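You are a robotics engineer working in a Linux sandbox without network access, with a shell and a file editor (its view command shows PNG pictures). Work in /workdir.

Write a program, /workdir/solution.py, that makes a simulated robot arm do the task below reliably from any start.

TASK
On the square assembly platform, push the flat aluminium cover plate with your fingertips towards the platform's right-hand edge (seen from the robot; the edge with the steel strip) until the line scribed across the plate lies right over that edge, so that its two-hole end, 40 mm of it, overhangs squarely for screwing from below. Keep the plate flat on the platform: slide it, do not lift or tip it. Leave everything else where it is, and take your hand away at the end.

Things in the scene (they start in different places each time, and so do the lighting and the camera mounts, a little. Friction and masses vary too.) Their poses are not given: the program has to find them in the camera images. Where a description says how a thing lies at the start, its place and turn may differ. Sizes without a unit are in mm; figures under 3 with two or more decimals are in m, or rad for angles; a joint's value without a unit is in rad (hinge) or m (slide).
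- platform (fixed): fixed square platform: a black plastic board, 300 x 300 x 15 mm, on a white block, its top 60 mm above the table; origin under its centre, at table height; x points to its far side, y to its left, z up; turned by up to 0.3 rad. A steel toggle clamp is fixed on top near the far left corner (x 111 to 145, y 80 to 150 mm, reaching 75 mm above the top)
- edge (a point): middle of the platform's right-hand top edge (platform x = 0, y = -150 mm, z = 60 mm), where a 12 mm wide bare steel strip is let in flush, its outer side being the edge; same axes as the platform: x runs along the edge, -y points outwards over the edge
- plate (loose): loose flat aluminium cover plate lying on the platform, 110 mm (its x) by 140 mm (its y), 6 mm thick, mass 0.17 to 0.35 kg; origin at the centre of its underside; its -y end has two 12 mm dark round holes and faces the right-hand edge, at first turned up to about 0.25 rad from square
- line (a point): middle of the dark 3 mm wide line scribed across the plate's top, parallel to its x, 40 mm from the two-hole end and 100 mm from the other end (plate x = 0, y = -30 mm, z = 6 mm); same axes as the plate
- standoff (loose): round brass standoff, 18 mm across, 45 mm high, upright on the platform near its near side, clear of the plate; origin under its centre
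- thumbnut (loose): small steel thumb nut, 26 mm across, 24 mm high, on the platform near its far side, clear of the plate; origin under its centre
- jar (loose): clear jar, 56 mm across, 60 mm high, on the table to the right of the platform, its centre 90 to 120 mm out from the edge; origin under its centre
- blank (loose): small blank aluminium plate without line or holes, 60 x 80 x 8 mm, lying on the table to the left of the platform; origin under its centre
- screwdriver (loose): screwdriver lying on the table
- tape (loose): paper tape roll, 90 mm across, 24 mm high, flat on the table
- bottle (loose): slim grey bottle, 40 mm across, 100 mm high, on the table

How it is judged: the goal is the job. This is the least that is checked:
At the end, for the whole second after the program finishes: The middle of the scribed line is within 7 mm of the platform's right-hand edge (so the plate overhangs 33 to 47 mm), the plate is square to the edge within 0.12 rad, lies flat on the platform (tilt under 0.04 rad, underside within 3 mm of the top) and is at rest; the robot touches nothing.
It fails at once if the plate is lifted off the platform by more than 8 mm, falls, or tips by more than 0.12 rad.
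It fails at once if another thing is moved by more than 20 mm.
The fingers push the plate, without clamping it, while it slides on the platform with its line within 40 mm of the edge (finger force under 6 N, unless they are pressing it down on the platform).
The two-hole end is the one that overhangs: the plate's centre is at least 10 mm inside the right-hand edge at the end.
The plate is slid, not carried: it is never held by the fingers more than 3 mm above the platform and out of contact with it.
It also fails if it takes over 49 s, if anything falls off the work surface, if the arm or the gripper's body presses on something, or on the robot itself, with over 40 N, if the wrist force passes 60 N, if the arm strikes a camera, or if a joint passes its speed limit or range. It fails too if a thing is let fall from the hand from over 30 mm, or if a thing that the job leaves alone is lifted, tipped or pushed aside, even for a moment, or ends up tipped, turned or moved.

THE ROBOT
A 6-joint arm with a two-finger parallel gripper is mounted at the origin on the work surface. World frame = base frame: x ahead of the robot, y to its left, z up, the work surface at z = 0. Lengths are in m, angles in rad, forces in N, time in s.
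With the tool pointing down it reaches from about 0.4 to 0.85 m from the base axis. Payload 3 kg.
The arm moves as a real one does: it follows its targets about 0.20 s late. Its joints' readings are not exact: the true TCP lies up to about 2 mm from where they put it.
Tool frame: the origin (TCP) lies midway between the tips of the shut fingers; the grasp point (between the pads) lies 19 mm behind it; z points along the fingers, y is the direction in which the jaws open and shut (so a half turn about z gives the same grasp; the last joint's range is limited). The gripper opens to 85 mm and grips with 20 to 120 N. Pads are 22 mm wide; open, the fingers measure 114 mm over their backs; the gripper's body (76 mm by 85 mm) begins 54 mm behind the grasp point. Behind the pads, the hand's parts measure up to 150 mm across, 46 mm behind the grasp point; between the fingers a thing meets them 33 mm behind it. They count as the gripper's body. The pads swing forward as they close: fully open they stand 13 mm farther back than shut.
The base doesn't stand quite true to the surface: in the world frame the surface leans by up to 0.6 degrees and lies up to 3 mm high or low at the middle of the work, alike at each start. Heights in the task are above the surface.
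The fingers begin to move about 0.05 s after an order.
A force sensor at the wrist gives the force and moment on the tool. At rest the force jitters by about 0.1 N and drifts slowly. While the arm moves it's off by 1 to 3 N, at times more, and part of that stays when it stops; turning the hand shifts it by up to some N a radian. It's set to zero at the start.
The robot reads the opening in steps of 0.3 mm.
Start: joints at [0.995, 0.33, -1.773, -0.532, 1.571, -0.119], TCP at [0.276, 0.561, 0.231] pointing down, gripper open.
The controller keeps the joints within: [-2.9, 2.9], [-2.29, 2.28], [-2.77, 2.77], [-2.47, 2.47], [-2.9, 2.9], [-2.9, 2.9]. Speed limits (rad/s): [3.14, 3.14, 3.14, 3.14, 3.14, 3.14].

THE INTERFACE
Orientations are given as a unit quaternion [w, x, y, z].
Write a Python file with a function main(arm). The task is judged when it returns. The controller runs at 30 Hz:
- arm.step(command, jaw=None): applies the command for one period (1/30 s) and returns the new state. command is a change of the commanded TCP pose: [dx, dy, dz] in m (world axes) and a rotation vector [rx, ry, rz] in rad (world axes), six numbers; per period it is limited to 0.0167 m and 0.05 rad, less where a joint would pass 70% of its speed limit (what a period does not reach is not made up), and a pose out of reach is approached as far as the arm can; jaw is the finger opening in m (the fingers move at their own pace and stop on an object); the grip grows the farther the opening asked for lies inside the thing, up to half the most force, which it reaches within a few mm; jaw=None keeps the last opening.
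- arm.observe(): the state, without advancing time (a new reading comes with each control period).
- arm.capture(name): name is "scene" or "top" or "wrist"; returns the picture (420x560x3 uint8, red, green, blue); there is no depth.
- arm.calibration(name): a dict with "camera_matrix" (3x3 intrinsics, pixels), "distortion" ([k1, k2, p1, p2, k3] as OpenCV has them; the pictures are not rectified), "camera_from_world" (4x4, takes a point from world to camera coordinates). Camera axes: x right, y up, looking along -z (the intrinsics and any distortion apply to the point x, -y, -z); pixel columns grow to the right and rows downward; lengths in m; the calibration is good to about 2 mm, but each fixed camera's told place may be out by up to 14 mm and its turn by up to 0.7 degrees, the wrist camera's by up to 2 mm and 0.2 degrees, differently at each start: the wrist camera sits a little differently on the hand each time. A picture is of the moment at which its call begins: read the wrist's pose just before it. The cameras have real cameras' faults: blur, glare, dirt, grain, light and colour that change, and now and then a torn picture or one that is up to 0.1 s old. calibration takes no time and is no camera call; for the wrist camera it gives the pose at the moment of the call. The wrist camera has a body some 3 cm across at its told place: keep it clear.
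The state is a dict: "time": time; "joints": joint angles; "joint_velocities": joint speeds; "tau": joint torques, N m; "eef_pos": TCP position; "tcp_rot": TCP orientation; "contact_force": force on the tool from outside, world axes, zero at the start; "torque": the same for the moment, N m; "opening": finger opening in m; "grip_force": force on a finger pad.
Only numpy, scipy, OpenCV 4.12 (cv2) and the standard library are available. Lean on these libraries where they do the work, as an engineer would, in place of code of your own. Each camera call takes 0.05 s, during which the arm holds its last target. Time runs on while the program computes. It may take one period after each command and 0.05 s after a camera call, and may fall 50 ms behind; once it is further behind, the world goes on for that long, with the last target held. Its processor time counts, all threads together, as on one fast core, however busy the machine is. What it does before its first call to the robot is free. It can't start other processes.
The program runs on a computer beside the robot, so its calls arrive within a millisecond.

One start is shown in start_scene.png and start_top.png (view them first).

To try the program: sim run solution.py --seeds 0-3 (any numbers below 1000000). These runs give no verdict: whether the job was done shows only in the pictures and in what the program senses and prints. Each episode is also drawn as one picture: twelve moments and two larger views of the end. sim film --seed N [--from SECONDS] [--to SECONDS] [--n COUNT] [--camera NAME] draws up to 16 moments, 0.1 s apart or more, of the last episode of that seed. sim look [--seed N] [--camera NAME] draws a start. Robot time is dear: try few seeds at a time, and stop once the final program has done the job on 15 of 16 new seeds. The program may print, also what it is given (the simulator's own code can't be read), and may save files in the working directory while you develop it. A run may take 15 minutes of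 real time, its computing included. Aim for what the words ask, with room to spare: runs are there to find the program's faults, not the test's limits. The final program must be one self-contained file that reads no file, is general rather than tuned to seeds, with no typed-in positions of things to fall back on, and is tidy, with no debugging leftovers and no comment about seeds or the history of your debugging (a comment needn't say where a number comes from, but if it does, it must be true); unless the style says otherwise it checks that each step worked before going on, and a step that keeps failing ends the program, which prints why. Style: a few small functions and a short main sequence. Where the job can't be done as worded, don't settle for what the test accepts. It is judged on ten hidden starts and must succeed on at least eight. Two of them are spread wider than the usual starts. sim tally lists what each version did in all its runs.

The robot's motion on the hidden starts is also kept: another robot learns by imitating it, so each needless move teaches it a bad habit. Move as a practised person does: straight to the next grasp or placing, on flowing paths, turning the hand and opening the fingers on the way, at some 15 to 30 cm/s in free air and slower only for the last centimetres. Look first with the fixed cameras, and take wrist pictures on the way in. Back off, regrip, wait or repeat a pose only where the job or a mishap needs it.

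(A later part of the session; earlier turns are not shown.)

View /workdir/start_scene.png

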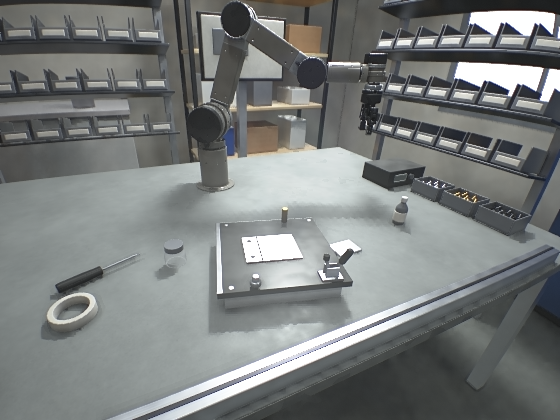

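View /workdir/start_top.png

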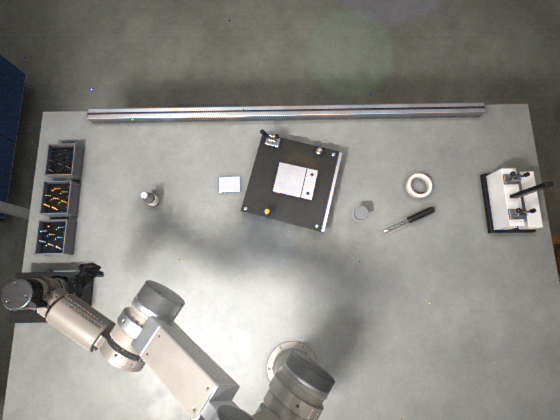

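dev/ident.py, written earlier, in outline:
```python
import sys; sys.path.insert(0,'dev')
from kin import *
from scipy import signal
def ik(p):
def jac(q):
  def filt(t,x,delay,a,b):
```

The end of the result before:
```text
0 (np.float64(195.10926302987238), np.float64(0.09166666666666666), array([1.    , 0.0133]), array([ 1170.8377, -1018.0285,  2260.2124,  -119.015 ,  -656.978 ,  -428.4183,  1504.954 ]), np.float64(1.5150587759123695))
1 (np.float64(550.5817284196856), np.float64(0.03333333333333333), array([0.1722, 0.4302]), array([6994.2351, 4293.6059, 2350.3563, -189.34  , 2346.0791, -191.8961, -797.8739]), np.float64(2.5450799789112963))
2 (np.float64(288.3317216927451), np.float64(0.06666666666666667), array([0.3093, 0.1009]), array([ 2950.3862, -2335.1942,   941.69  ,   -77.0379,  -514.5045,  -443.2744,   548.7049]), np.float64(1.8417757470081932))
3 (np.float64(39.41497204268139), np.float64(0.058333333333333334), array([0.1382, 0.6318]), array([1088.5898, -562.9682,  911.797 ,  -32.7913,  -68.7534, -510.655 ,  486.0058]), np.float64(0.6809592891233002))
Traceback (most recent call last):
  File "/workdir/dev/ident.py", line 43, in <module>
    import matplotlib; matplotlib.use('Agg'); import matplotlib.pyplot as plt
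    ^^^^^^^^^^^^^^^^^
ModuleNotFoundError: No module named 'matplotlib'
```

```bash
cd /workdir; mkdir -p dev/old; mv dev/logs/* dev/old/; cat solution.py > dev/exp.py; cat >> dev/exp.py <<'E'
def main(arm):
    look(arm,'top')
    h=Hand(arm); g=np.array([.6,.1,.2,0]); c=g+[0,0,.03,0]
    for p in curve(h.target,c,g,.28): h.step(p)
    for _ in range(20): h.step(g)
    for dz,n in ((.002,45),(-.002,30),(.004,45),(-.004,30),(.008,25),(-.008,25)):
        g=g+[0,0,dz,0]
        for _ in range(n): h.step(g)
    for yaw in (-.3,0,.3):
        e=g+np.r_[turn(yaw)@[0,-.13,0],0]
        for p in curve(g,(g+e)/2,e,.07): h.step(p)
        for _ in range(8): h.step(e)
        for p in curve(e,g+[0,0,.05,0],g,.2): h.step(p)
        for _ in range(12): h.step(g)
E
cat dev/wrap.py >> dev/exp.py; sim run dev/exp.py --seeds 1; python - <<'E'
import sys; sys.path.insert(0,'dev')
from ident import *
st,pics=pickle.load(open(sorted(glob.glob('dev/logs/*.pkl'))[-1],'rb'))
cmd=pics[0][1]['eef_pos']+np.cumsum([c[:3] for c,s in st],0)
for i,((c,s),p) in enumerate(zip(st,cmd)):
    if s['time']>3 and (i%2==0 if s['time']<10 else i%3==0): print('%.2f'%s['time'],(p*1e3).round(1),((s['eef_pos']-p)*1e3).round(1),((ik(p)-s['joints'][:4])*1e3).round(1),s['tau'][:4].round(1))
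E
```

```text
seed 1: ran (23.28 s)
  peaks (forces smoothed over 0.04 s; joint_speed as a share of its limit): {'wrist_N': 1.41, 'joint_speed': 0.27}
  printed:
    /workdir/dev/logs/1799217511070.pkl
seed 1 drawn, picture: /workdir/pics/film_4_1.png
1 run
3.02 [600. 100. 200.] [0.8 0.9 2.8] [-1.4  3.  -4.5 -4.9] [-15.4  -8.3  20.2 -13.3]
3.08 [600. 100. 200.] [1.  0.7 2.5] [-1.2  1.9 -4.5 -3.8] [-15.4  -8.2  17.6 -13.3]
3.15 [600. 100. 200.] [1.1 0.7 2.2] [-1.   1.3 -4.5 -3.2] [-15.5  -8.1  15.1 -13.3]
3.22 [600. 100. 200.] [1.2 0.6 2.1] [-0.9  1.  -4.5 -2.9] [-15.5  -8.1  12.7 -13.3]
3.28 [600. 100. 200.] [1.2 0.6 2. ] [-0.8  0.8 -4.5 -2.7] [-15.5  -8.   10.3 -13.3]
3.35 [600. 100. 200.] [1.2 0.5 2. ] [-0.8  0.6 -4.5 -2.6] [-15.6  -8.    7.9 -13.3]
3.42 [600. 100. 200.] [1.3 0.2 1.9] [-0.8  0.6 -4.5 -2.5] [-15.5  -8.    5.5 -13.3]
3.48 [600. 100. 202.] [ 1.3  0.2 -0.1] [-0.8 -2.9 -1.7  3.8] [-15.5 -10.7   4.1 -12.6]
3.55 [600. 100. 202.] [ 1.3  0.2 -0.1] [-0.8 -3.  -1.7  3.8] [-15.5 -19.9   5.5  -9.1]
3.62 [600. 100. 202.] [ 1.3  0.2 -0.1] [-0.7 -2.9 -1.7  3.8] [-15.5 -26.7   6.3  -5.5]
3.68 [600. 100. 202.] [ 1.3  0.2 -0.1] [-0.7 -3.  -1.7  3.8] [-15.5 -32.6   6.9  -2.2]
3.75 [600. 100. 202.] [ 1.3  0.2 -0.1] [-0.7 -2.9 -1.7  3.8] [-15.5 -38.3   7.2   0.9]
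3.82 [600. 100. 202.] [ 1.3  0.2 -0.1] [-0.7 -3.  -1.7  3.8] [-15.5 -43.9   7.5   3.7]
3.88 [600. 100. 202.] [ 0.8  0.2 -0.5] [-0.7 -2.9 -1.7  1.8] [-15.5 -49.4   7.7   1.7]
3.95 [600. 100. 202.] [ 0.5  0.2 -0.9] [-0.7 -3.  -1.7  0.5] [-15.5 -54.9   7.9   2. ]
4.02 [600. 100. 202.] [ 0.4  0.2 -1. ] [-0.7 -3.  -1.7 -0.3] [-15.5 -60.4   8.    2. ]
4.08 [600. 100. 202.] [ 0.2  0.2 -1.2] [-0.7 -3.  -1.7 -0.9] [-15.5 -65.9   8.1   2. ]
4.15 [600. 100. 202.] [ 0.1  0.2 -1.3] [-0.7 -3.  -1.7 -1.3] [-15.5 -71.4   8.3   2. ]
4.22 [600. 100. 202.] [ 0.1  0.2 -0.9] [-0.7 -2.2 -1.7 -1.6] [-15.5 -65.8   8.4   2. ]
4.28 [600. 100. 202.] [ 0.1  0.2 -0.4] [-0.7 -1.3 -1.7 -1.8] [-15.5 -65.6   8.6   2.1]
4.35 [600. 100. 202.] [ 0.1  0.2 -0. ] [-0.7 -0.7 -1.7 -2. ] [-15.5 -65.7   8.7   2.1]
4.42 [600. 100. 202.] [0.1 0.2 0.2] [-0.7 -0.3 -1.7 -2.1] [-15.5 -65.7   8.9   2.1]
4.48 [600. 100. 202.] [0.1 0.2 0.3] [-0.7 -0.  -1.7 -2.2] [-15.5 -65.7   9.    2. ]
4.55 [600. 100. 202.] [0.1 0.2 0.4] [-0.7  0.1 -1.7 -2.2] [-15.5 -65.8   9.2   2.1]
4.62 [600. 100. 202.] [0.1 0.2 0.4] [-0.7  0.2 -1.7 -2.3] [-15.5 -65.8   9.3   2. ]
4.68 [600. 100. 202.] [0.1 0.2 0.4] [-0.7  0.3 -1.7 -2.3] [-15.5 -65.8   9.4   2. ]
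4.75 [600. 100. 202.] [0.1 0.2 0.5] [-0.7  0.3 -1.7 -2.4] [-15.5 -65.7   9.6   2. ]
4.82 [600. 100. 202.] [0.1 0.2 0.5] [-0.7  0.4 -1.7 -2.4] [-15.5 -65.8   9.7   2. ]
4.88 [600. 100. 202.] [0.1 0.2 0.5] [-0.7  0.4 -1.7 -2.4] [-15.5 -65.8   9.9   2. ]
4.95 [600. 100. 200.] [0.1 0.2 2.5] [-0.7  3.9 -4.5 -8.7] [-15.5 -65.8  10.    2. ]
5.02 [600. 100. 200.] [0.1 0.2 2.5] [-0.7  3.9 -4.5 -8.7] [-15.5 -57.7   7.2  -0.4]
5.08 [600. 100. 200.] [0.1 0.2 2.5] [-0.7  3.9 -4.5 -8.7] [-15.5 -49.9   3.9  -4. ]
5.15 [600. 100. 200.] [-0.   0.2  2.3] [-0.7  3.9 -4.1 -8.7] [-15.5 -43.5   5.3  -7.5]
5.22 [600. 100. 200.] [-0.6  0.1  1.7] [-0.7  3.9 -2.9 -8.7] [-15.5 -37.5   6.3 -10.7]
5.28 [600. 100. 200.] [-0.8  0.1  1.5] [-0.7  3.9 -2.4 -8.7] [-15.5 -31.8   6.1 -13.6]
5.35 [600. 100. 200.] [-0.7  0.1  1.5] [-0.7  3.9 -2.1 -7.9] [-15.5 -26.1   6.4 -13.8]
5.42 [600. 100. 200.] [-0.2  0.1  2. ] [-0.7  3.9 -2.  -5.8] [-15.5 -20.5   5.9 -13.1]
5.48 [600. 100. 200.] [-0.1  0.2  2.1] [-0.7  3.9 -2.  -4.9] [-15.5 -14.8   6.  -13.3]
5.55 [600. 100. 200.] [0.  0.2 2.3] [-0.7  3.9 -1.9 -4.3] [-15.5  -9.2   6.  -13.3]
5.62 [600. 100. 200.] [0.1 0.2 2.4] [-0.7  3.9 -1.9 -3.8] [-15.5  -3.5   6.  -13.3]
5.68 [600. 100. 200.] [0.2 0.2 2.2] [-0.7  3.4 -1.9 -3.3] [-15.5  -7.9   5.9 -13.2]
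5.75 [600. 100. 200.] [0.2 0.2 1.6] [-0.7  2.3 -1.9 -3.2] [-15.5  -8.2   5.9 -13.4]
5.82 [600. 100. 200.] [0.2 0.2 1.2] [-0.7  1.7 -1.9 -3. ] [-15.5  -8.1   5.8 -13.3]
5.88 [600. 100. 200.] [0.2 0.2 1. ] [-0.7  1.2 -1.9 -2.8] [-15.5  -8.    5.7 -13.3]
5.95 [600. 100. 204.] [ 0.2  0.2 -3.2] [-0.7 -6.   3.8  9.8] [-15.5  -8.    5.6 -13.3]
6.02 [600. 100. 204.] [ 0.2  0.2 -3.2] [-0.7 -6.   3.8  9.8] [-15.5 -22.4  11.5  -8.5]
6.08 [600. 100. 204.] [ 0.2  0.2 -3.2] [-0.7 -6.   3.8  9.8] [-15.5 -37.3  18.4  -1.4]
6.15 [600. 100. 204.] [ 0.1  0.2 -3.2] [-0.7 -6.   3.8  9.5] [-15.5 -49.4  24.4   3.6]
6.22 [600. 100. 204.] [-0.8  0.1 -4.2] [-0.7 -6.   3.8  5.5] [-15.5 -60.4  30.1   1.8]
6.28 [600. 100. 204.] [-1.4  0.1 -4.8] [-0.7 -6.   3.8  2.9] [-15.6 -71.1  35.4   2. ]
6.35 [600. 100. 204.] [-1.7  0.1 -4.6] [-0.7 -5.   3.8  1.2] [-15.5 -66.3  40.6   1.9]
6.42 [600. 100. 204.] [-1.4  0.1 -3.5] [-0.7 -3.5  2.8  0.1] [-15.5 -66.   38.3   1.9]
6.48 [600. 100. 204.] [-0.9  0.1 -2.1] [-0.7 -2.3  1.2 -0.5] [-15.5 -65.3  38.    2.1]
6.55 [600. 100. 204.] [-0.5  0.1 -1.2] [-0.7 -1.4  0.3 -1.1] [-15.5 -65.5  38.2   2.1]
6.62 [600. 100. 204.] [-0.3  0.1 -0.7] [-0.7 -0.8 -0.3 -1.5] [-15.5 -65.5  38.3   2. ]
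6.68 [600. 100. 204.] [-0.2  0.1 -0.3] [-0.7 -0.4 -0.8 -1.7] [-15.5 -65.6  38.3   2. ]
6.75 [600. 100. 204.] [-0.1  0.2 -0. ] [-0.7 -0.1 -1.1 -1.9] [-15.5 -65.6  38.3   2.1]
6.82 [600. 100. 204.] [0.  0.2 0.2] [-0.7  0.  -1.3 -2.1] [-15.5 -65.6  38.3   2. ]
6.88 [600. 100. 204.] [0.1 0.2 0.3] [-0.7  0.2 -1.4 -2.2] [-15.5 -65.6  38.3   2.1]
6.95 [600. 100. 204.] [0.1 0.2 0.4] [-0.7  0.2 -1.6 -2.2] [-15.5 -65.6  38.4   2. ]
7.02 [600. 100. 204.] [0.1 0.2 0.4] [-0.7  0.3 -1.6 -2.3] [-15.5 -65.6  38.4   2.1]
7.08 [600. 100. 204.] [0.1 0.2 0.5] [-0.7  0.3 -1.7 -2.3] [-15.5 -65.7  38.4   2. ]
7.15 [600. 100. 204.] [0.1 0.2 0.5] [-0.7  0.4 -1.7 -2.4] [-15.5 -65.7  38.4   2. ]
7.22 [600. 100. 204.] [0.2 0.2 0.5] [-0.7  0.4 -1.8 -2.4] [-15.5 -65.7  38.3   2. ]
7.28 [600. 100. 204.] [0.2 0.2 0.5] [-0.7  0.4 -1.8 -2.4] [-15.5 -65.7  38.4   2. ]
7.35 [600. 100. 204.] [0.2 0.2 0.5] [-0.7  0.4 -1.8 -2.4] [-15.6 -65.7  38.4   2. ]
7.42 [600. 100. 204.] [0.2 0.2 0.6] [-0.7  0.4 -1.8 -2.4] [-15.5 -65.6  38.4   2. ]
7.48 [600. 100. 200.] [0.2 0.2 4.6] [ -0.7   7.3  -7.5 -15. ] [-15.5 -59.7  36.4   0.5]
7.55 [600. 100. 200.] [0.2 0.2 4.6] [ -0.7   7.3  -7.5 -15. ] [-15.5 -41.1  29.   -6.5]
7.62 [600. 100. 200.] [0.2 0.2 4.6] [ -0.7   7.3  -7.5 -15. ] [-15.5 -27.3  22.5 -13.7]
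7.68 [600. 100. 200.] [0.7 0.2 5.1] [ -0.7   7.3  -7.5 -12.5] [-15.5 -15.1  16.7 -13.5]
7.75 [600. 100. 200.] [1.5 0.2 6. ] [-0.7  7.3 -7.5 -8.9] [-15.5  -3.4  11.2 -13.1]
7.82 [600. 100. 200.] [1.9 0.2 5.9] [-0.7  6.3 -7.5 -6.8] [-15.6  -7.2   5.9 -13.2]
7.88 [600. 100. 200.] [2.  0.2 5.1] [-0.7  4.8 -7.2 -5.5] [-15.5  -6.8   4.2 -13. ]
7.95 [600. 100. 200.] [1.4 0.2 3.7] [-0.7  3.5 -5.5 -4.7] [-15.6  -8.2   6.3 -13.4]
8.02 [600. 100. 200.] [1.  0.2 2.6] [-0.7  2.5 -4.3 -4.1] [-15.5  -8.1   6.2 -13.4]
8.08 [600. 100. 200.] [0.7 0.2 2. ] [-0.7  1.8 -3.6 -3.6] [-15.6  -8.1   6.1 -13.3]
8.15 [600. 100. 200.] [0.6 0.2 1.5] [-0.7  1.3 -3.1 -3.3] [-15.6  -8.    6.  -13.3]
8.22 [600. 100. 200.] [0.5 0.2 1.2] [-0.7  1.  -2.7 -3. ] [-15.6  -8.    6.  -13.3]
8.28 [600. 100. 200.] [0.4 0.2 1. ] [-0.7  0.8 -2.5 -2.9] [-15.5  -8.    6.  -13.3]
8.35 [600. 100. 200.] [0.3 0.2 0.9] [-0.7  0.7 -2.3 -2.8] [-15.5  -8.    5.9 -13.3]
8.42 [600. 100. 200.] [0.3 0.2 0.8] [-0.7  0.6 -2.1 -2.7] [-15.6  -8.    6.  -13.3]
8.48 [600. 100. 208.] [ 0.3  0.2 -7.3] [ -0.7 -13.2   9.3  22.5] [-15.6 -19.5   9.8 -10.4]
8.55 [600. 100. 208.] [ 0.3  0.2 -7.3] [ -0.7 -13.2   9.3  22.5] [-15.6 -56.1  24.6   3.6]
8.62 [600. 100. 208.] [-1.1  0.1 -8.4] [ -0.7 -12.7   9.3  16.4] [-15.6 -69.9  37.4   1.9]
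8.68 [600. 100. 208.] [-2.2  0.1 -7.9] [-0.7 -9.9  8.3  9. ] [-15.5 -67.6  39.8   1.4]
8.75 [600. 100. 208.] [-1.5  0.1 -5.5] [-0.7 -6.9  5.2  5.1] [-15.6 -65.3  38.    2.1]
8.82 [600. 100. 208.] [-1.   0.1 -3.5] [-0.7 -4.5  2.9  2.5] [-15.6 -65.1  38.1   2.1]
8.88 [600. 100. 208.] [-0.6  0.1 -2.2] [-0.7 -2.8  1.4  0.8] [-15.6 -65.2  38.3   2.1]
8.95 [600. 100. 208.] [-0.4  0.1 -1.3] [-0.7 -1.7  0.4 -0.3] [-15.6 -65.3  38.3   2.1]
9.02 [600. 100. 208.] [-0.2  0.1 -0.7] [-0.7 -1.  -0.3 -1. ] [-15.6 -65.4  38.4   2. ]
9.08 [600. 100. 208.] [-0.1  0.2 -0.3] [-0.7 -0.5 -0.8 -1.4] [-15.6 -65.4  38.4   2. ]
9.15 [600. 100. 208.] [-0.   0.2 -0. ] [-0.7 -0.2 -1.1 -1.7] [-15.6 -65.4  38.5   2. ]
9.22 [600. 100. 208.] [0.  0.2 0.2] [-0.7 -0.  -1.3 -1.9] [-15.6 -65.5  38.5   2. ]
9.28 [600. 100. 200.] [0.1 0.2 8.3] [ -0.7  13.8 -12.9 -27.2] [-15.5 -65.5  38.5   2. ]
9.35 [600. 100. 200.] [0.1 0.2 8.3] [ -0.7  13.9 -12.9 -27.2] [-15.6 -34.3  27.2  -7.6]
9.42 [600. 100. 200.] [0.5 0.2 8.7] [ -0.7  13.8 -12.9 -25.5] [-15.6  -3.7  13.5 -15.6]
9.48 [600. 100. 200.] [2.3 0.3 9.6] [ -0.7  12.1 -12.9 -17. ] [-15.6  -5.9   2.7 -12.7]
9.55 [600. 100. 200.] [2.3 0.3 7.9] [ -0.7   9.1 -10.4 -11.6] [-15.6  -7.5   5.9 -13.1]
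9.62 [600. 100. 200.] [1.6 0.2 5.6] [-0.7  6.4 -7.6 -8.5] [-15.6  -8.3   6.4 -13.4]
9.68 [600. 100. 200.] [1.2 0.2 4. ] [-0.7  4.4 -5.7 -6.4] [-15.6  -8.3   6.2 -13.4]
9.75 [600. 100. 200.] [0.9 0.2 2.9] [-0.7  3.1 -4.5 -5. ] [-15.6  -8.1   6.1 -13.3]
9.82 [600. 100. 200.] [0.7 0.2 2.1] [-0.7  2.2 -3.7 -4.2] [-15.6  -8.1   6.1 -13.4]
9.88 [600. 100. 200.] [0.5 0.2 1.6] [-0.7  1.6 -3.1 -3.6] [-15.6  -8.1   6.  -13.3]
9.95 [600. 100. 200.] [0.4 0.2 1.3] [-0.7  1.2 -2.7 -3.3] [-15.6  -8.    6.  -13.3]
10.08 [600. 100. 200.] [0.3 0.2 0.9] [-0.7  0.7 -2.3 -2.9] [-15.6  -8.    6.  -13.3]
10.18 [598.7  95.8 200. ] [1.5 4.4 0.7] [-7.6 -3.9 -8.7 -4.8] [-18.8 -10.5   5.5 -13.3]
10.28 [596.6  89.1 200. ] [ 2.9  9.6 -0.4] [-16.2 -11.1 -16.3  -7.1] [-16.9 -34.    4.9 -13.3]
10.38 [594.6  82.4 200. ] [ 3.2 11.8 -3.2] [-20.1 -18.  -19.7  -8.2] [-16.5 -71.8   5.6 -13.5]
10.48 [592.5  75.7 200. ] [ 3.5 12.7 -3.2] [-21.7 -18.8 -20.7  -8.5] [-16.3 -67.3   5.3 -13.4]
10.58 [590.4  69.  200. ] [ 3.9 13.  -1.8] [-22.4 -16.7 -20.9  -8.3] [-16.2 -65.8   5.2 -13.4]
10.68 [588.4  62.4 200. ] [ 4.1 13.1 -0.8] [-22.8 -14.9 -20.6  -8.1] [-16.2 -65.2   5.2 -13.4]
10.78 [586.3  55.7 200. ] [ 4.2 13.2 -0.2] [-23.1 -13.6 -20.1  -7.9] [-16.2 -64.8   5.2 -13.4]
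10.88 [584.2  49.  200. ] [ 4.2 13.2  0.2] [-23.3 -12.7 -19.6  -7.7] [-16.2 -64.5   5.3 -13.4]
10.98 [582.1  42.3 200. ] [ 4.3 13.2  0.4] [-23.5 -12.  -19.   -7.4] [-16.3 -64.1   5.2 -13.4]
11.08 [580.1  35.6 200. ] [ 4.3 13.2  0.5] [-23.7 -11.5 -18.4  -7.2] [-16.2 -63.8   5.2 -13.4]
11.18 [578.   28.9 200. ] [ 4.3 13.2  0.5] [-23.9 -11.1 -17.9  -6.9] [-16.2 -63.4   5.2 -13.4]
11.28 [575.9  22.2 200. ] [ 4.3 13.2  0.6] [-24.1 -10.7 -17.3  -6.7] [-16.2 -63.1   5.2 -13.3]
11.38 [573.9  15.5 200. ] [ 4.3 13.3  0.6] [-24.3 -10.4 -16.8  -6.4] [-16.2 -62.7   5.2 -13.4]
11.48 [571.8   8.9 200. ] [ 4.3 13.3  0.6] [-24.4 -10.  -16.2  -6.2] [-16.2 -62.4   5.2 -13.4]
11.58 [569.7   2.2 200. ] [ 4.3 13.3  0.6] [-24.6  -9.6 -15.6  -6. ] [-16.2 -62.1   5.2 -13.4]
11.68 [567.7  -4.5 200. ] [ 4.3 13.3  0.6] [-24.7  -9.3 -15.1  -5.8] [-16.3 -61.8   5.1 -13.4]
11.78 [565.6 -11.2 200. ] [ 4.3 13.3  0.6] [-24.9  -8.9 -14.5  -5.6] [-16.3 -61.5   5.1 -13.4]
11.88 [563.6 -17.8 200. ] [ 4.3 13.2  0.6] [-24.9  -8.5 -13.9  -5.3] [-16.2 -61.2   5.2 -13.4]
11.98 [562.1 -22.5 200. ] [ 3.7 11.2  0.6] [-21.4  -6.9 -11.6  -4.7] [-15.9 -60.8   5.2 -13.3]
12.08 [561.6 -24.2 200. ] [2.4 7.1 0.6] [-13.8  -4.   -7.8  -3.7] [-15.4 -60.2   5.4 -13.3]
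12.18 [561.6 -24.2 200. ] [1.2 3.2 0.6] [-6.6 -1.4 -4.2 -2.7] [-15.  -59.9   5.5 -13.3]
12.28 [561.6 -24.2 200. ] [0.6 1.4 0.6] [-3.1 -0.2 -2.5 -2.3] [-15.2 -59.9   5.5 -13.3]
12.38 [561.9 -23.2 200.4] [ 0.  -0.4  0.2] [ 0.1  0.2 -0.4 -0.6] [-15.3 -59.9   5.4 -13.3]
12.48 [563.7 -17.4 202.7] [-1.8 -6.3 -2.1] [11.1 -0.3  8.2  8.8] [ -8.2 -60.    9.6 -11.3]
12.58 [567.5  -5.1 207.7] [ -5.6 -18.5  -6.8] [33.7 -0.7 27.3 28.6] [ 18.1 -60.2  34.3   0.1]
12.68 [572.9  12.3 214.6] [ -9.4 -29.5 -11.8] [53.6  0.4 47.1 45.9] [ 19.6 -61.2  40.7   2.8]
12.78 [578.4  30.2 221.6] [-10.4 -34.3 -13.2] [61.3  3.7 56.2 51.9] [ 18.7 -58.4  40.2   3. ]
12.88 [584.   48.2 228.3] [-10.4 -35.7 -12.4] [62.7  9.3 61.2 53.1] [ 18.  -41.7  40.5   2.9]
12.98 [589.6  66.4 234.3] [-10.2 -36.1  -9.5] [62.3 18.4 64.6 51.2] [17.5 -9.8 40.8  2.8]
13.08 [595.   83.7 237.5] [ -9.8 -35.5  -4.2] [60.  29.3 62.4 41.9] [17.3 -1.5 40.2  2.8]
13.18 [598.9  96.6 231.7] [ -8.4 -30.7   6.9] [50.9 43.  40.5  6.8] [16.8  0.6 39.3  1.9]
13.28 [599.9  99.5 219.7] [ -4.7 -17.7  18.2] [ 28.9  47.1   3.  -36.9] [15.3  0.4 35.9 -1.5]
13.38 [600.  100.  210.3] [-4. -8. 18.] [ 12.6  40.3 -15.8 -60.7] [ 14.2  -6.4  34.  -16.7]
13.48 [600.  100.  203.9] [ 0.5 -3.1 18.6] [  4.6  30.8 -25.1 -53.2] [ 14.8  -6.5   3.3 -14. ]
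13.58 [600.  100.  200.5] [ 1.9 -1.  14.4] [  1.4  20.8 -22.  -38.4] [ 15.2  -7.6   6.1 -13.7]
13.68 [600. 100. 200.] [ 1.3 -0.3  7.7] [  0.1  10.5 -13.  -21.5] [ 15.4  -9.1   6.8 -13.5]
13.78 [600. 100. 200.] [ 0.9 -0.   3.8] [ -0.3   4.6  -7.3 -10.8] [ 15.5  -8.9   6.5 -13.3]
13.88 [600. 100. 200.] [0.6 0.1 2.1] [-0.5  2.1 -4.5 -6. ] [ 15.5  -8.4   6.2 -13.3]
13.98 [600. 100. 200.] [0.5 0.1 1.3] [-0.6  1.1 -3.2 -3.9] [ 15.5  -8.2   6.1 -13.3]
14.08 [600.   97.8 200. ] [0.4 2.4 1. ] [-4.4 -0.1 -3.8 -3.5] [ 14.8  -8.1   6.  -13.3]
14.18 [600.   90.9 200. ] [0.1 9.2 0.7] [-15.7  -2.6  -6.6  -4.1] [ -0.9 -12.6   5.6 -13.3]
14.28 [600.   83.9 200. ] [-0.5 15.4 -0.2] [-26.   -5.   -7.9  -4.4] [-18.5 -25.7   5.7 -13.4]
14.38 [600.   76.9 200. ] [-0.6 16.8 -1.4] [-28.4  -7.1  -8.1  -4.5] [-17.  -44.6   5.7 -13.4]
14.48 [600.   69.9 200. ] [-0.6 16.2 -2.7] [-27.4  -9.1  -7.8  -4.3] [-16.4 -68.6   5.7 -13.3]
14.58 [600.   62.9 200. ] [-0.4 15.3 -2.6] [-26.   -8.5  -7.3  -4.2] [-16.2 -66.5   5.8 -13.4]
14.68 [600.   55.9 200. ] [-0.1 14.6 -1.4] [-24.9  -6.3  -6.9  -3.9] [-16.2 -65.6   5.6 -13.3]
14.78 [600.   48.9 200. ] [ 0.1 14.2 -0.6] [-24.3  -4.5  -6.3  -3.7] [-16.2 -65.3   5.7 -13.3]
14.88 [600.   41.9 200. ] [ 0.1 14.  -0. ] [-24.   -3.3  -5.7  -3.5] [-16.2 -65.2   5.8 -13.3]
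14.98 [600.   34.9 200. ] [ 0.2 13.9  0.2] [-23.8  -2.4  -5.1  -3.3] [-16.3 -65.1   5.8 -13.3]
15.08 [600.   27.9 200. ] [ 0.2 13.9  0.4] [-23.8  -1.8  -4.5  -3.1] [-16.2 -65.    5.8 -13.3]
15.18 [600.   20.9 200. ] [ 0.2 13.9  0.5] [-23.7  -1.3  -4.   -2.9] [-16.2 -65.    5.8 -13.3]
15.28 [600.   13.9 200. ] [ 0.2 13.9  0.5] [-23.7  -0.8  -3.4  -2.7] [-16.2 -64.9   5.8 -13.3]
15.38 [600.    6.9 200. ] [ 0.2 13.9  0.5] [-23.7  -0.4  -2.8  -2.5] [-16.2 -64.9   5.8 -13.3]
15.48 [600.   -0.1 200. ] [ 0.2 13.9  0.6] [-23.7   0.   -2.3  -2.3] [-16.2 -64.8   5.8 -13.3]
15.58 [600.   -7.1 200. ] [ 0.2 13.9  0.6] [-23.7   0.4  -1.7  -2.1] [-16.2 -64.8   5.9 -13.3]
15.68 [600.  -14.1 200. ] [ 0.2 13.9  0.6] [-23.7   0.8  -1.1  -1.9] [-16.2 -64.8   5.9 -13.3]
15.78 [600.  -21.1 200. ] [ 0.2 13.9  0.6] [-23.6   1.3  -0.4  -1.7] [-16.2 -63.4   6.7 -13.2]
15.88 [600.  -26.9 200. ] [ 0.1 12.8  0.6] [-21.7   1.8   0.4  -1.4] [-16.  -60.4   8.8 -13. ]
15.98 [600.  -29.8 200. ] [-0.1  9.1  0.6] [-15.6   2.1   0.8  -1.3] [-15.4 -56.2  12.  -12.6]
16.08 [600. -30. 200.] [-0.3  4.6  0.6] [-8.   2.1  0.9 -1.3] [-14.9 -51.7  15.6 -12.1]
16.18 [600. -30. 200.] [-0.4  2.   0.6] [-3.7  2.1  0.9 -1.3] [-15.1 -47.7  18.8 -11.7]
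16.28 [600. -30. 200.] [-0.5  0.9  0.6] [-1.9  2.2  0.9 -1.3] [-15.3 -43.8  22.  -11.2]
16.38 [600.  -25.8 201.6] [-0.5 -3.6 -1.1] [ 5.6 -1.2  2.5  3.7] [-13.4 -42.5  25.6 -10.2]
16.48 [600.  -15.1 205.7] [ -0.5 -14.3  -5.2] [23.3 -9.3  7.2 16.4] [ 11.1 -57.9  33.3  -4.1]
16.58 [600.    1.9 212.2] [ -0.4 -28.1 -10.6] [ 46.3 -18.8  14.9  33.6] [ 20.2 -68.9  39.7   3.2]
16.68 [600.   20.7 219.3] [ -0.1 -34.9 -13. ] [ 57.8 -21.2  19.8  40.3] [ 19.2 -67.2  39.3   2.8]
16.78 [600.   39.4 226.1] [  0.4 -37.  -13.2] [ 61.3 -19.2  23.7  42.7] [ 18.1 -65.7  39.4   2.8]
16.88 [600.   58.4 232.4] [  0.6 -37.4 -12.6] [ 62.  -15.   26.8  42. ] [ 17.7 -64.7  39.7   2.7]
16.98 [600.   77.2 237. ] [  0.7 -37.2 -10.4] [61.6 -8.5 27.5 36.5] [ 17.5 -63.7  39.7   2.6]
17.08 [600.   93.1 235.2] [  0.7 -34.4  -2.9] [56.9  4.5 17.6 13.7] [ 17.  -61.9  39.2   2.1]
17.18 [600.   99.  223.5] [  0.7 -22.9  12. ] [ 37.5  25.   -8.5 -31.3] [ 15.6 -27.4  38.1   0.5]
17.28 [600.   99.9 213.1] [ -0.3 -10.8  20.6] [ 17.4  37.1 -25.1 -61.2] [ 13.8  -1.9  20.2 -17.2]
17.38 [600.  100.  205.7] [ 2.6 -4.3 23. ] [  6.7  33.9 -32.  -57.1] [ 14.6  -3.2   3.9 -13.3]
17.48 [600.  100.  201.3] [ 1.8 -1.5 16.7] [  2.2  24.9 -24.4 -44.4] [ 15.1  -7.4   6.7 -14. ]
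17.58 [600. 100. 200.] [ 1.1 -0.5  9.7] [  0.4  14.4 -14.9 -26.9] [ 15.4  -8.6   6.7 -13.6]
17.68 [600. 100. 200.] [ 0.7 -0.1  4.7] [ -0.2   6.6  -8.  -13.5] [ 15.4  -9.    6.7 -13.3]
17.78 [600. 100. 200.] [0.5 0.  2.4] [-0.5  3.  -4.7 -7.1] [ 15.5  -8.5   6.3 -13.3]
17.88 [600. 100. 200.] [0.4 0.1 1.5] [-0.6  1.5 -3.2 -4.4] [ 15.5  -8.2   6.1 -13.3]
17.98 [600.2  99.2 200. ] [0.1 0.9 1. ] [-1.9  1.2 -2.1 -3.1] [ 15.5  -8.1   6.  -13.3]
18.08 [602.   93.6 200. ] [-1.7  6.6  0.8] [-11.4   2.7   0.9  -1.8] [  7.3  -7.6   6.8 -13.2]
18.18 [604.1  86.9 200. ] [-3.8 13.2  0.2] [-22.5   4.2   4.6  -0.6] [-18.4  -7.4  13.5 -12.6]
18.28 [606.1  80.2 200. ] [-5.4 16.1 -0.9] [-27.3   5.1   8.5   0.7] [-17.4  -7.5  26.1 -10.9]
18.38 [608.2  73.5 200. ] [-6.5 15.9 -2.2] [-26.8   5.6  12.6   2.1] [-16.6  -8.5  41.5  -8.3]
18.48 [610.3  66.8 200. ] [-5.4 15.  -1.1] [-25.2   6.   11.5   3.6] [-16.2  -7.8  38.4  -4.6]
18.58 [612.3  60.1 200. ] [-4.2 14.3  0.2] [-23.8   6.4  10.1   5.2] [-16.1  -7.9  38.4   0. ]
18.68 [614.4  53.4 200. ] [-3.4 13.8  0.9] [-22.9   6.8   9.5   6. ] [-16.1  -7.6  38.    2.7]
18.78 [616.5  46.7 200. ] [-3.7 13.5  0.7] [-22.3   7.1   9.4   3.9] [-16.1  -8.3  38.7   2.1]
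18.88 [618.5  40.1 200. ] [-3.7 13.4  0.7] [-22.    7.4   9.5   3.2] [-16.2  -8.4  38.6   2.1]
18.98 [620.6  33.4 200. ] [-3.7 13.3  0.6] [-21.7   7.8   9.8   2.7] [-16.1  -8.5  38.6   2.1]
19.08 [622.7  26.7 200. ] [-3.8 13.3  0.6] [-21.6   8.1  10.2   2.5] [-16.1  -8.6  38.7   2.1]
19.18 [624.7  20.  200. ] [-3.8 13.3  0.6] [-21.4   8.5  10.7   2.5] [-16.1  -8.8  38.7   2. ]
19.28 [626.8  13.3 200. ] [-3.8 13.3  0.6] [-21.3   8.8  11.2   2.6] [-16.1  -8.9  38.8   2.1]
19.38 [628.9   6.6 200. ] [-3.8 13.3  0.6] [-21.1   9.1  11.7   2.7] [-16.1  -9.1  38.8   2.1]
19.48 [631.   -0.1 200. ] [-3.8 13.3  0.6] [-21.    9.5  12.3   2.9] [-16.1  -9.3  38.9   2.2]
19.58 [633.   -6.8 200. ] [-3.8 13.3  0.6] [-20.8   9.8  12.8   3.1] [-16.2  -9.4  38.9   2.1]
19.68 [635.1 -13.4 200. ] [-3.8 13.3  0.6] [-20.7  10.1  13.4   3.3] [-16.1  -9.6  38.9   2.1]
19.78 [637.  -19.7 200. ] [-3.7 12.9  0.6] [-19.9  10.1  13.5   3.4] [-16.1  -9.8  39.    2.1]
19.88 [638.2 -23.4 200. ] [-2.8 10.1  0.6] [-15.6   8.2  10.5   2.4] [-15.6 -10.4  38.8   2.1]
19.98 [638.4 -24.2 200. ] [-1.5  5.6  0.6] [-8.8  4.7  5.2  0.5] [-15.  -11.   38.6   2.1]
20.08 [638.4 -24.2 200. ] [-0.5  2.4  0.6] [-4.1  2.3  1.4 -0.9] [-14.9 -11.3  38.5   2. ]
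20.18 [638.4 -24.2 200. ] [-0.1  1.   0.6] [-2.   1.2 -0.3 -1.5] [-15.2 -11.2  38.6   2. ]
20.28 [637.8 -22.2 200.8] [ 0.7 -1.5 -0.2] [ 1.7 -2.2 -2.4 -0.2] [-15.  -11.6  38.6   2.1]
20.38 [635.3 -14.  204.1] [ 3.1 -9.6 -3.7] [ 13.9 -13.9  -7.9   5.3] [ -2.8 -31.5  35.    2.2]
20.48 [630.8   0.4 209.9] [  6.8 -23.5  -9.9] [ 35.1 -33.3 -16.2  13.5] [ 23.7 -80.1  20.1   1.9]
20.58 [625.3  18.2 217. ] [ 11.3 -32.8 -11.3] [ 49.4 -44.3 -23.   21.9] [ 19.8 -73.6   4.5   2.9]
20.68 [619.8  36.2 223.9] [ 12.3 -35.5 -12.2] [ 54.6 -45.5 -20.1  26.3] [ 18.2 -72.2   6.3   2.6]
20.78 [614.2  54.2 230.4] [ 12.3 -35.8 -12.1] [ 56.2 -42.8 -15.6  28. ] [ 17.6 -70.2   6.5   2.5]
20.88 [608.5  72.4 235.8] [ 12.2 -35.7 -10.9] [ 57.1 -37.9 -12.6  26. ] [ 17.4 -68.5   6.6   2.5]
20.98 [603.4  88.9 237.1] [ 11.5 -33.8  -6. ] [ 55.  -27.1 -15.   12.8] [ 17.1 -66.2   6.3   2.2]
21.08 [600.6  98.2 227.6] [  8.9 -25.6   7.4] [ 42.   -1.9 -29.3 -26.6] [ 16.  -60.9   4.9   1.2]
21.18 [600.1  99.8 216.3] [  3. -13.  15.] [ 21.2  19.2 -35.4 -61.5] [ 14.2 -44.8   6.9 -17.6]
21.28 [600.  100.  207.8] [ 1.3 -5.4 20.2] [  8.5  31.4 -31.6 -61.8] [ 14.1   0.3   4.4 -13.4]
21.38 [600.  100.  202.4] [ 0.6 -2.  17.3] [  2.8  28.3 -24.  -49.9] [ 14.9  -5.5   6.4 -14. ]
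21.48 [600. 100. 200.] [ 0.2 -0.7 11.2] [  0.7  19.  -15.4 -33.4] [ 15.3  -7.9   6.7 -13.6]
21.58 [600. 100. 200.] [ 0.1 -0.2  5.5] [ -0.1   9.4  -7.9 -17.1] [ 15.5  -9.    6.8 -13.4]
21.68 [600. 100. 200.] [ 0.1 -0.   2.7] [-0.4  4.4 -4.2 -8.7] [ 15.5  -8.6   6.4 -13.3]
21.78 [600. 100. 200.] [0.1 0.1 1.5] [-0.6  2.1 -2.8 -5. ] [ 15.5  -8.3   6.1 -13.3]
21.88 [600. 100. 200.] [0.2 0.1 1. ] [-0.6  1.2 -2.2 -3.5] [ 15.5  -8.1   6.  -13.3]
```

```bash
cd /workdir; cp dev/logs/*.pkl dev/exp.pkl; cat > dev/model.py <<'E'
import sys; sys.path.insert(0,'dev')
from ident import *
dt=1/120
class Servo:
    def __init__(s,q,par,w):
        s.kp,s.Tp,s.A,s.Tf,s.Tv=par; s.q=q.copy(); s.I=w*s.A/2; s.u=q.copy(); s.v=0*q; s.buf=[q.copy()]*DEL
    def tick(s,u):
        s.buf.append(u); u=s.buf.pop(0)
        s.u=s.u+(u-s.u)*(1-np.exp(-dt/s.Tf)); e=s.u-s.q
        w=s.I+s.Tp*e; v=s.kp*(w-np.clip(w,-s.A/2,s.A/2))/s.Tp
        s.v=s.v+(v-s.v)*(1-np.exp(-dt/s.Tv))
        s.I=s.I+dt*(e-s.v/s.kp); s.q=s.q+dt*s.v
DEL=3
if __name__=='__main__':
    st,pics=pickle.load(open('dev/exp.pkl','rb'))
    cmd=pics[0][1]['eef_pos']+np.cumsum([c[:3] for c,s in st],0)
    qc=np.array([ik(p) for p in cmd])+[.0007,-.0004,.0018,.0024]; q=np.array([s['joints'][:4] for c,s in st]); k=int(2.8*30)
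    def run(p):
        S=Servo(q[k],np.exp(p).reshape(5,4),np.array([-1,1,1,-1])); S.u=qc[k].copy(); S.buf=[qc[k]]*DEL; o=[]
        for u in qc[k+1:]:
            for _ in range(4): S.tick(u)
            o.append(S.q)
        return (np.array(o)-q[k+1:])[20:].ravel()*1e3
    r=least_squares(run,np.log(np.repeat([6.5,.1,.002,.02,.01],4)),max_nfev=25,diff_step=1e-3)
    print(np.exp(r.x).reshape(5,4),r.fun.reshape(-1,4).std(0),abs(r.fun).reshape(-1,4).max(0)); np.save('dev/par.npy',np.exp(r.x).reshape(5,4))
E
python dev/model.py
```

```text
[[9.5184 8.7792 9.8679 9.6145]
 [0.2243 0.1935 0.1716 0.1636]
 [0.0033 0.0026 0.0024 0.0023]
 [0.0902 0.0892 0.0992 0.0995]
 [0.0278 0.0427 0.0338 0.0358]] [0.4749 0.6093 0.3899 0.4617] [1.6943 4.3084 1.8983 2.5379]
```

```bash
cd /workdir; cat > dev/tune.py <<'E'
import sys; sys.path.insert(0,'dev')
from model import *
par=np.load('dev/par.npy')
def pos(S): return fk(np.r_[S.q,np.pi/2,0],P)
def trial(x,y,yaw,K,D,kick,nk,wait,acc,vmax,C=.0025,L=.11,verbose=False):
    p=np.array([x,y,.066]); S=Servo(ik(p),par,np.array([-1,1,-1,-1]))
    def step(p):
        u=ik(p)
        for _ in range(4): S.tick(u)
        return pos(S)
    for _ in range(30): p[2]-=.0002; m=step(p)
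    z0=m[2]; zd=z0+C; d=np.array([np.sin(yaw),-np.cos(yaw),0]); s=v=0; out=[]; last=m[2]
    for i in range(110):
        if i>=wait: v=min(vmax,v+acc/30,.006+2.2*(L-s)); s=min(L,s+v/30)
        c=p+d*s; c[2]=zd+K*(zd-m[2])-D*(m[2]-last)*30+(kick if i<nk else 0); last=m[2]
        m=step(c); out.append(((m-p)@d,m[2]-z0))
    o=np.array(out)*1e3
    if verbose: print(o[::3].round(1).T)
    a=o[o[:,0]>1.5,1]; b=o[o[:,0]>13,1]
    return a.min(),b.min(),b.max()
G=[(x,y,w) for x in (.5,.72) for y in (-.03,.2) for w in (-.35,-.15,0,.1,.2,.35)]
if __name__=='__main__':
  for K,D in ((0,0),(1,0),(2,0),(2,.15),(3,.2),(4,.3),(3,.35)):
    for kick,nk,wait in ((0,0,0),(0,0,4),(0,0,8),(.008,3,0),(.008,3,4)):
      r=np.array([trial(*g,K,D,kick,nk,wait,.2,.06) for g in G]); print(K,D,kick,nk,wait,r[:,0].min().round(1),r[:,1].min().round(1),r[:,2].max().round(1))
E
python dev/tune.py
```

```text
0 0 0 0 0 -3.0 -1.7 6.0
0 0 0 0 4 -1.9 -1.4 6.2
0 0 0 0 8 -1.5 -0.3 6.0
0 0 0.008 3 0 -0.6 -0.3 5.8
0 0 0.008 3 4 -0.1 0.1 6.0
1 0 0 0 0 -1.3 0.7 7.3
1 0 0 0 4 0.5 0.7 6.5
1 0 0 0 8 0.5 1.0 4.9
1 0 0.008 3 0 -0.3 -0.3 5.2
1 0 0.008 3 4 -0.8 -0.8 4.3
2 0 0 0 0 -0.3 -0.3 6.6
2 0 0 0 4 -0.9 -0.9 5.4
2 0 0 0 8 -0.9 -0.9 5.7
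2 0 0.008 3 0 -1.2 -1.2 5.8
2 0 0.008 3 4 -1.2 -1.2 5.7
2 0.15 0 0 0 0.2 0.3 4.9
2 0.15 0 0 4 0.2 0.3 4.7
2 0.15 0 0 8 0.1 0.1 4.1
2 0.15 0.008 3 0 -0.1 0.0 4.9
2 0.15 0.008 3 4 -0.6 -0.4 4.8
3 0.2 0 0 0 -22.1 -22.1 21.4
3 0.2 0 0 4 -9.1 -9.1 16.9
3 0.2 0 0 8 -6.2 -6.2 12.6
3 0.2 0.008 3 0 -99.1 -99.1 108.6
3 0.2 0.008 3 4 -75.5 -75.5 92.8
4 0.3 0 0 0 -74.3 -74.3 64.1
4 0.3 0 0 4 -75.4 -75.4 70.1
4 0.3 0 0 8 -71.3 -71.3 61.5
4 0.3 0.008 3 0 -72.6 -72.6 62.8
4 0.3 0.008 3 4 -69.9 -69.9 77.9
3 0.35 0 0 0 -65.8 -65.8 72.1
3 0.35 0 0 4 -67.0 -67.0 75.1
3 0.35 0 0 8 -66.3 -66.3 77.6
3 0.35 0.008 3 0 -68.3 -68.3 71.4
3 0.35 0.008 3 4 -68.9 -68.9 68.6
/workdir/dev/ident.py:8: RuntimeWarning: invalid value encountered in arccos
  q3=-np.arccos((u*u+w*w-P[1]**2-P[2]**2)/2/P[1]/P[2])
```

```bash
cd /workdir; cat > dev/tune2.py <<'E'
import sys; sys.path.insert(0,'dev')
from model import *
par0=np.load('dev/par.npy')
def ikv(p):
    r=np.sqrt(p[:,0]**2+p[:,1]**2-P[5]**2); q1=np.arctan2(p[:,1],p[:,0])-np.arctan2(P[5],r)
    u=r-P[3]; w=p[:,2]+P[4]-P[0]
    q3=-np.arccos(np.clip((u*u+w*w-P[1]**2-P[2]**2)/2/P[1]/P[2],-1,1))
    q2=np.arctan2(u,w)-np.arctan2(P[2]*np.sin(-q3),P[1]+P[2]*np.cos(q3))
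    return np.stack([q1,q2,q3,np.pi/2-q2+q3],1)
def pos(S): return fk(np.c_[S.q,np.full((len(S.q),2),np.pi/2)],P)
G=np.array([(x,y,w) for x in (.5,.6,.72) for y in (-.03,.08,.2) for w in np.arange(-.36,.37,.06)])
def trial(K=0,D=0,Kj=0,ff=0,nf=5,kick=0,nk=3,wait=4,acc=.2,vmax=.06,C=.0025,L=.12,fs=1,run=13,full=False):
    par=par0.copy(); par[2]*=fs
    n=len(G); p=np.c_[G[:,:2],np.full(n,.066)]; w0=np.array([-1,1,-1,-1.]); S=Servo(ikv(p),par,w0)
    def step(u):
        for _ in range(4): S.tick(u)
        return pos(S)
    for _ in range(30): p[:,2]-=.0002; m=step(ikv(p))
    z0=m[:,2]; zd=z0+C; d=np.c_[np.sin(G[:,2]),-np.cos(G[:,2]),np.zeros(n)]; s=v=0; out=[]; last=m[:,2]
    e1=e2=e3=S.q.copy(); qp=ikv(p); w=np.tile(w0,(n,1)); sg=w.copy()
    for i in range(int(L/vmax*30)+70):
        if i>=wait: v=min(vmax,v+acc/30,.006+2.2*(L-s)); s=min(L,s+v/30)
        c=p+d*s; c[:,2]=zd; qd=ikv(c)
        c[:,2]+=K*(zd-m[:,2])-D*(m[:,2]-last)*30+(kick if i<nk else 0); last=m[:,2]
        sg=np.where(abs(qd-qp)>1e-6,np.sign(qd-qp),sg); qp=qd
        dw=np.clip(sg-w,-2/nf,2/nf); w+=dw
        u=ikv(c)+Kj*(e2-S.q)+ff*dw*par0[2]/2*30
        m=step(u); e1=e1+(qd-e1)*.25; e2=e2+(e1-e2)*.25
        out.append(np.c_[((m-p)*d).sum(1),m[:,2]-z0])
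    o=np.array(out)*1e3
    if full: return o
    a=o[...,1][o[...,0]>1.5]; b=o[...,1][o[...,0]>run]
    return np.array([a.min(),b.min(),b.max(),np.percentile(b,2),np.percentile(b,98)])
if __name__=='__main__':
  np.set_printoptions(precision=1)
  for kw in [dict(),dict(K=1,D=.1,wait=8),dict(K=1.5,D=.15,wait=8),dict(K=1.5,D=.2,wait=8),dict(K=1.5,D=.2,wait=8,vmax=.04),dict(Kj=1),dict(Kj=1.5),dict(Kj=2),dict(Kj=1.5,wait=8),dict(Kj=1,K=1,D=.2,wait=8),
     dict(ff=1),dict(ff=1,wait=6),dict(ff=1,nf=3),dict(ff=.8,wait=6),dict(ff=1,wait=6,fs=.8),dict(ff=1,wait=6,fs=1.2),dict(ff=.8,wait=6,K=.5,D=.1),dict(ff=1,nf=8,wait=8)]:
    print(kw,trial(**kw))
  from scipy.optimize import differential_evolution as de
  def f(x):
    r=trial(K=x[0],D=x[1],kick=x[2],wait=int(x[3]),C=x[4],acc=x[5],vmax=.05); return max(2.5-r[1],r[2]-2.5,2-r[0])
  r=de(f,[(0,2.5),(0,.4),(-.005,.01),(0,10),(.001,.004),(.05,.3)],maxiter=12,popsize=6,polish=False,seed=0); print(r.x.tolist(),r.fun)
E
time python dev/tune2.py
```

```text
{} [-1.9 -1.5  6.2  0.9  4.7]
{'K': 1, 'D': 0.1, 'wait': 8} [0.8 0.8 5.1 1.9 3.6]
{'K': 1.5, 'D': 0.15, 'wait': 8} [0.3 0.3 4.4 1.7 3.4]
{'K': 1.5, 'D': 0.2, 'wait': 8} [0.3 0.3 4.4 1.6 3.5]
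{'K': 1.5, 'D': 0.2, 'wait': 8, 'vmax': 0.04} [0.3 0.3 4.2 1.6 3.4]
{'Kj': 1} [-0.8  0.8  7.2  1.5  3.9]
{'Kj': 1.5} [-0.   0.3  7.1  1.7  3.5]
{'Kj': 2} [-0.5 -0.5  6.2  1.4  3.5]
{'Kj': 1.5, 'wait': 8} [0.4 0.8 5.2 1.9 3.3]
{'Kj': 1, 'K': 1, 'D': 0.2, 'wait': 8} [0.5 0.5 4.6 1.2 3.7]
{'ff': 1} [-3.6 -3.6  6.9  0.3  4.1]
{'ff': 1, 'wait': 6} [-2.2 -2.2  6.6  0.5  3.9]
{'ff': 1, 'nf': 3} [-2.3 -2.3  6.7  0.4  4.1]
{'ff': 0.8, 'wait': 6} [0.7 0.7 4.6 1.8 3.3]
{'ff': 1, 'wait': 6, 'fs': 0.8} [-4.3 -4.3  5.6  0.2  4. ]
{'ff': 1, 'wait': 6, 'fs': 1.2} [0.  0.  5.8 1.4 3.6]
{'ff': 0.8, 'wait': 6, 'K': 0.5, 'D': 0.1} [-3.2 -3.2  5.1  0.8  3.8]
{'ff': 1, 'nf': 8, 'wait': 8} [-2.1 -2.1  6.   0.1  3.7]
[1.112518509657622, 0.22095042435277112, 0.005049056386477175, 4.472177436784163, 0.0025109641676319453, 0.16434454635892698] 1.7431277299991574

real	0m19.735s
user	0m20.157s
sys	0m0.100s
```

```bash
cd /workdir; cat > dev/tune3.py <<'E'
import sys; sys.path.insert(0,'dev')
from tune2 import *
np.set_printoptions(precision=1)
for K in (.5,.8,1.1,1.5):
  for D in (.1,.16,.22,.28):
    print(K,D,trial(K=K,D=D,wait=8,vmax=.05,acc=.15),trial(K=K,D=D,wait=4,kick=.005,vmax=.05,acc=.15),trial(K=K,D=D,wait=8,vmax=.07,acc=.15))
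o=trial(K=1.1,D=.2,wait=8,vmax=.05,acc=.15,full=True)
for k in range(52,65): print(G[k],o[::4,k,1])
print(o[::4,60,0])
E
python dev/tune3.py
```

```text
0.5 0.1 [0.4 0.7 5.4 1.8 3.9] [-0.1  0.7  5.5  1.8  3.7] [0.4 0.7 5.5 1.6 4.1]
0.5 0.16 [0.  0.8 5.  1.7 3.8] [-0.3  0.6  5.   1.7  3.7] [0.  0.7 5.2 1.6 3.9]
0.5 0.22 [-0.1  0.4  4.5  1.6  3.6] [-0.3  0.6  4.4  1.6  3.5] [-0.1  0.7  4.8  1.6  3.8]
0.5 0.28 [-0.2  0.6  4.3  1.5  3.6] [-0.3  0.5  4.2  1.5  3.4] [-0.2  0.6  4.5  1.5  3.7]
0.8 0.1 [0.8 0.9 5.3 1.9 3.7] [0.5 0.9 5.3 1.8 3.4] [0.8 0.8 5.4 1.8 3.8]
0.8 0.16 [0.4 0.9 5.1 1.9 3.7] [0.3 0.8 4.9 1.8 3.4] [0.2 0.2 5.3 1.8 3.8]
0.8 0.22 [0.2 0.5 4.8 1.8 3.6] [0.2 0.8 4.4 1.7 3.3] [0.2 0.5 5.1 1.7 3.8]
0.8 0.28 [0.1 0.9 4.5 1.6 3.6] [0.2 0.7 4.3 1.5 3.5] [0.1 0.8 4.7 1.5 3.7]
1.1 0.1 [1.  1.  4.9 2.1 3.3] [0.2 0.2 4.9 1.8 3.1] [1.  1.2 5.  2.  3.4]
1.1 0.16 [0.5 0.5 4.9 1.9 3.6] [0.5 0.6 4.6 1.7 3.2] [0.4 0.4 5.1 1.7 3.8]
1.1 0.22 [0.2 0.2 4.8 1.7 3.6] [0.4 0.8 4.3 1.6 3.4] [0.5 1.1 5.  1.7 3.8]
1.1 0.28 [0.4 0.9 4.6 1.6 3.7] [0.4 0.5 4.3 1.5 3.5] [0.1 0.1 4.9 1.5 3.8]
1.5 0.1 [0.5 0.5 4.8 1.7 3.2] [-0.1  0.2  4.5  1.7  3.3] [0.4 0.4 4.8 1.7 3.3]
1.5 0.16 [0.4 0.4 4.2 1.6 3.4] [-0.  -0.   4.5  1.6  3.3] [0.5 0.5 4.5 1.7 3.4]
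1.5 0.22 [0.6 0.6 4.3 1.6 3.5] [0.  0.  4.3 1.5 3.5] [0.8 0.8 4.5 1.6 3.5]
1.5 0.28 [0.5 0.5 4.4 1.4 3.7] [0.3 0.6 4.2 1.4 3.6] [0.4 0.4 4.6 1.4 3.8]
[ 0.6  0.1 -0.4] [-0.2 -0.2  1.5  1.8  1.6  1.8  1.7  2.5  1.9  2.6  2.2  2.6  2.3  2.5  2.4  2.5  2.5  2.4  2.5  2.4  2.5  2.4  2.5  2.4  2.5  2.5  2.5  2.5  2.6  2.6  2.6  2.6  2.6  2.6  2.6  2.6]
[ 0.6  0.1 -0.3] [-0.2 -0.2  1.5  1.8  1.6  1.9  1.6  2.5  1.9  2.5  2.3  2.5  2.5  2.4  2.5  2.4  2.6  2.4  2.6  2.4  2.5  2.4  2.5  2.5  2.5  2.5  2.5  2.5  2.6  2.6  2.6  2.6  2.6  2.6  2.6  2.6]
[ 0.6  0.1 -0.2] [-0.2 -0.2  1.5  1.8  1.7  2.   1.5  2.5  2.2  2.3  2.5  2.2  2.6  2.3  2.6  2.3  2.6  2.4  2.5  2.5  2.5  2.5  2.5  2.5  2.5  2.5  2.5  2.5  2.5  2.5  2.6  2.6  2.5  2.5  2.5  2.5]
[ 0.6  0.1 -0.2] [-0.2 -0.2  1.5  1.8  1.7  2.   1.5  2.4  2.3  2.2  2.5  2.3  2.6  2.3  2.6  2.4  2.5  2.4  2.5  2.5  2.5  2.5  2.5  2.5  2.5  2.5  2.5  2.5  2.5  2.5  2.5  2.5  2.5  2.5  2.5  2.5]
[ 0.6  0.1 -0.1] [-0.2 -0.2  1.5  1.8  1.8  2.1  1.7  2.1  2.2  2.3  2.4  2.4  2.5  2.5  2.5  2.5  2.5  2.5  2.5  2.5  2.5  2.5  2.5  2.5  2.5  2.5  2.5  2.5  2.5  2.5  2.5  2.5  2.5  2.5  2.5  2.5]
[ 0.6  0.1 -0.1] [-0.2 -0.2  1.5  1.8  1.9  2.1  1.9  2.   2.1  2.5  2.3  2.3  2.6  2.3  2.5  2.5  2.4  2.5  2.4  2.5  2.5  2.5  2.5  2.5  2.5  2.5  2.5  2.5  2.5  2.5  2.5  2.5  2.5  2.5  2.5  2.5]
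[0.6 0.1 0. ] [-0.2 -0.2  1.5  1.8  1.9  2.2  2.   2.1  2.   2.4  2.6  2.7  2.4  2.1  2.5  2.4  2.4  2.4  2.4  2.4  2.4  2.4  2.4  2.4  2.6  3.3  3.5  2.9  2.9  3.   2.8  2.8  2.8  2.7  2.7  2.6]
[0.6 0.1 0.1] [-0.2 -0.2  1.5  1.8  1.9  2.4  2.1  2.5  2.3  2.2  2.3  2.3  2.3  2.3  2.3  2.3  2.3  2.4  3.5  2.9  3.   3.5  2.8  2.6  2.3  2.1  2.   2.   2.   2.   2.   2.   2.1  2.3  2.3  2.3]
[0.6 0.1 0.1] [-0.2 -0.2  1.5  1.8  1.8  2.2  2.3  2.3  2.1  2.   1.9  1.7  2.6  3.8  3.   3.2  3.   3.   3.2  2.4  2.4  2.9  2.4  2.4  2.7  2.5  2.5  2.4  2.4  2.4  2.4  2.5  2.5  2.5  2.5  2.5]
[0.6 0.1 0.2] [-0.2 -0.2  1.5  1.8  1.8  1.8  1.8  1.5  2.2  3.6  3.1  3.1  3.3  2.9  3.3  2.5  2.6  2.8  2.4  2.7  2.4  2.7  2.4  2.6  2.5  2.5  2.5  2.4  2.4  2.4  2.4  2.4  2.4  2.4  2.4  2.4]
[0.6 0.1 0.2] [-0.2 -0.2  1.5  1.8  1.8  1.4  1.3  2.6  4.   2.4  3.8  2.7  2.5  3.2  2.6  2.6  2.8  2.4  2.7  2.4  2.7  2.4  2.6  2.5  2.5  2.5  2.5  2.5  2.5  2.5  2.5  2.5  2.5  2.5  2.5  2.5]
[0.6 0.1 0.3] [-0.2 -0.2  1.5  1.8  1.7  1.   1.6  4.   2.2  3.5  3.2  2.3  2.8  3.2  2.4  3.   2.4  2.8  2.5  2.6  2.5  2.5  2.6  2.4  2.6  2.4  2.6  2.4  2.4  2.4  2.4  2.4  2.4  2.4  2.4  2.4]
[0.6 0.1 0.4] [-0.2 -0.2  1.5  1.8  1.7  0.8  2.1  4.2  2.1  4.1  2.7  2.2  3.4  2.5  2.7  2.9  2.4  2.8  2.3  2.8  2.4  2.7  2.4  2.6  2.5  2.5  2.5  2.4  2.4  2.4  2.4  2.4  2.4  2.4  2.4  2.4]
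[ -0.   -0.   -0.    0.2   2.    5.9  11.6  18.   24.4  31.   37.5  44.   50.8  57.7  64.4  71.1  77.8  84.6  91.3  97.8 103.6 108.5 112.1 114.8 116.9 118.4 119.4 119.8 119.9 119.9 120.  120.  120.
 120.  120.  120. ]
```

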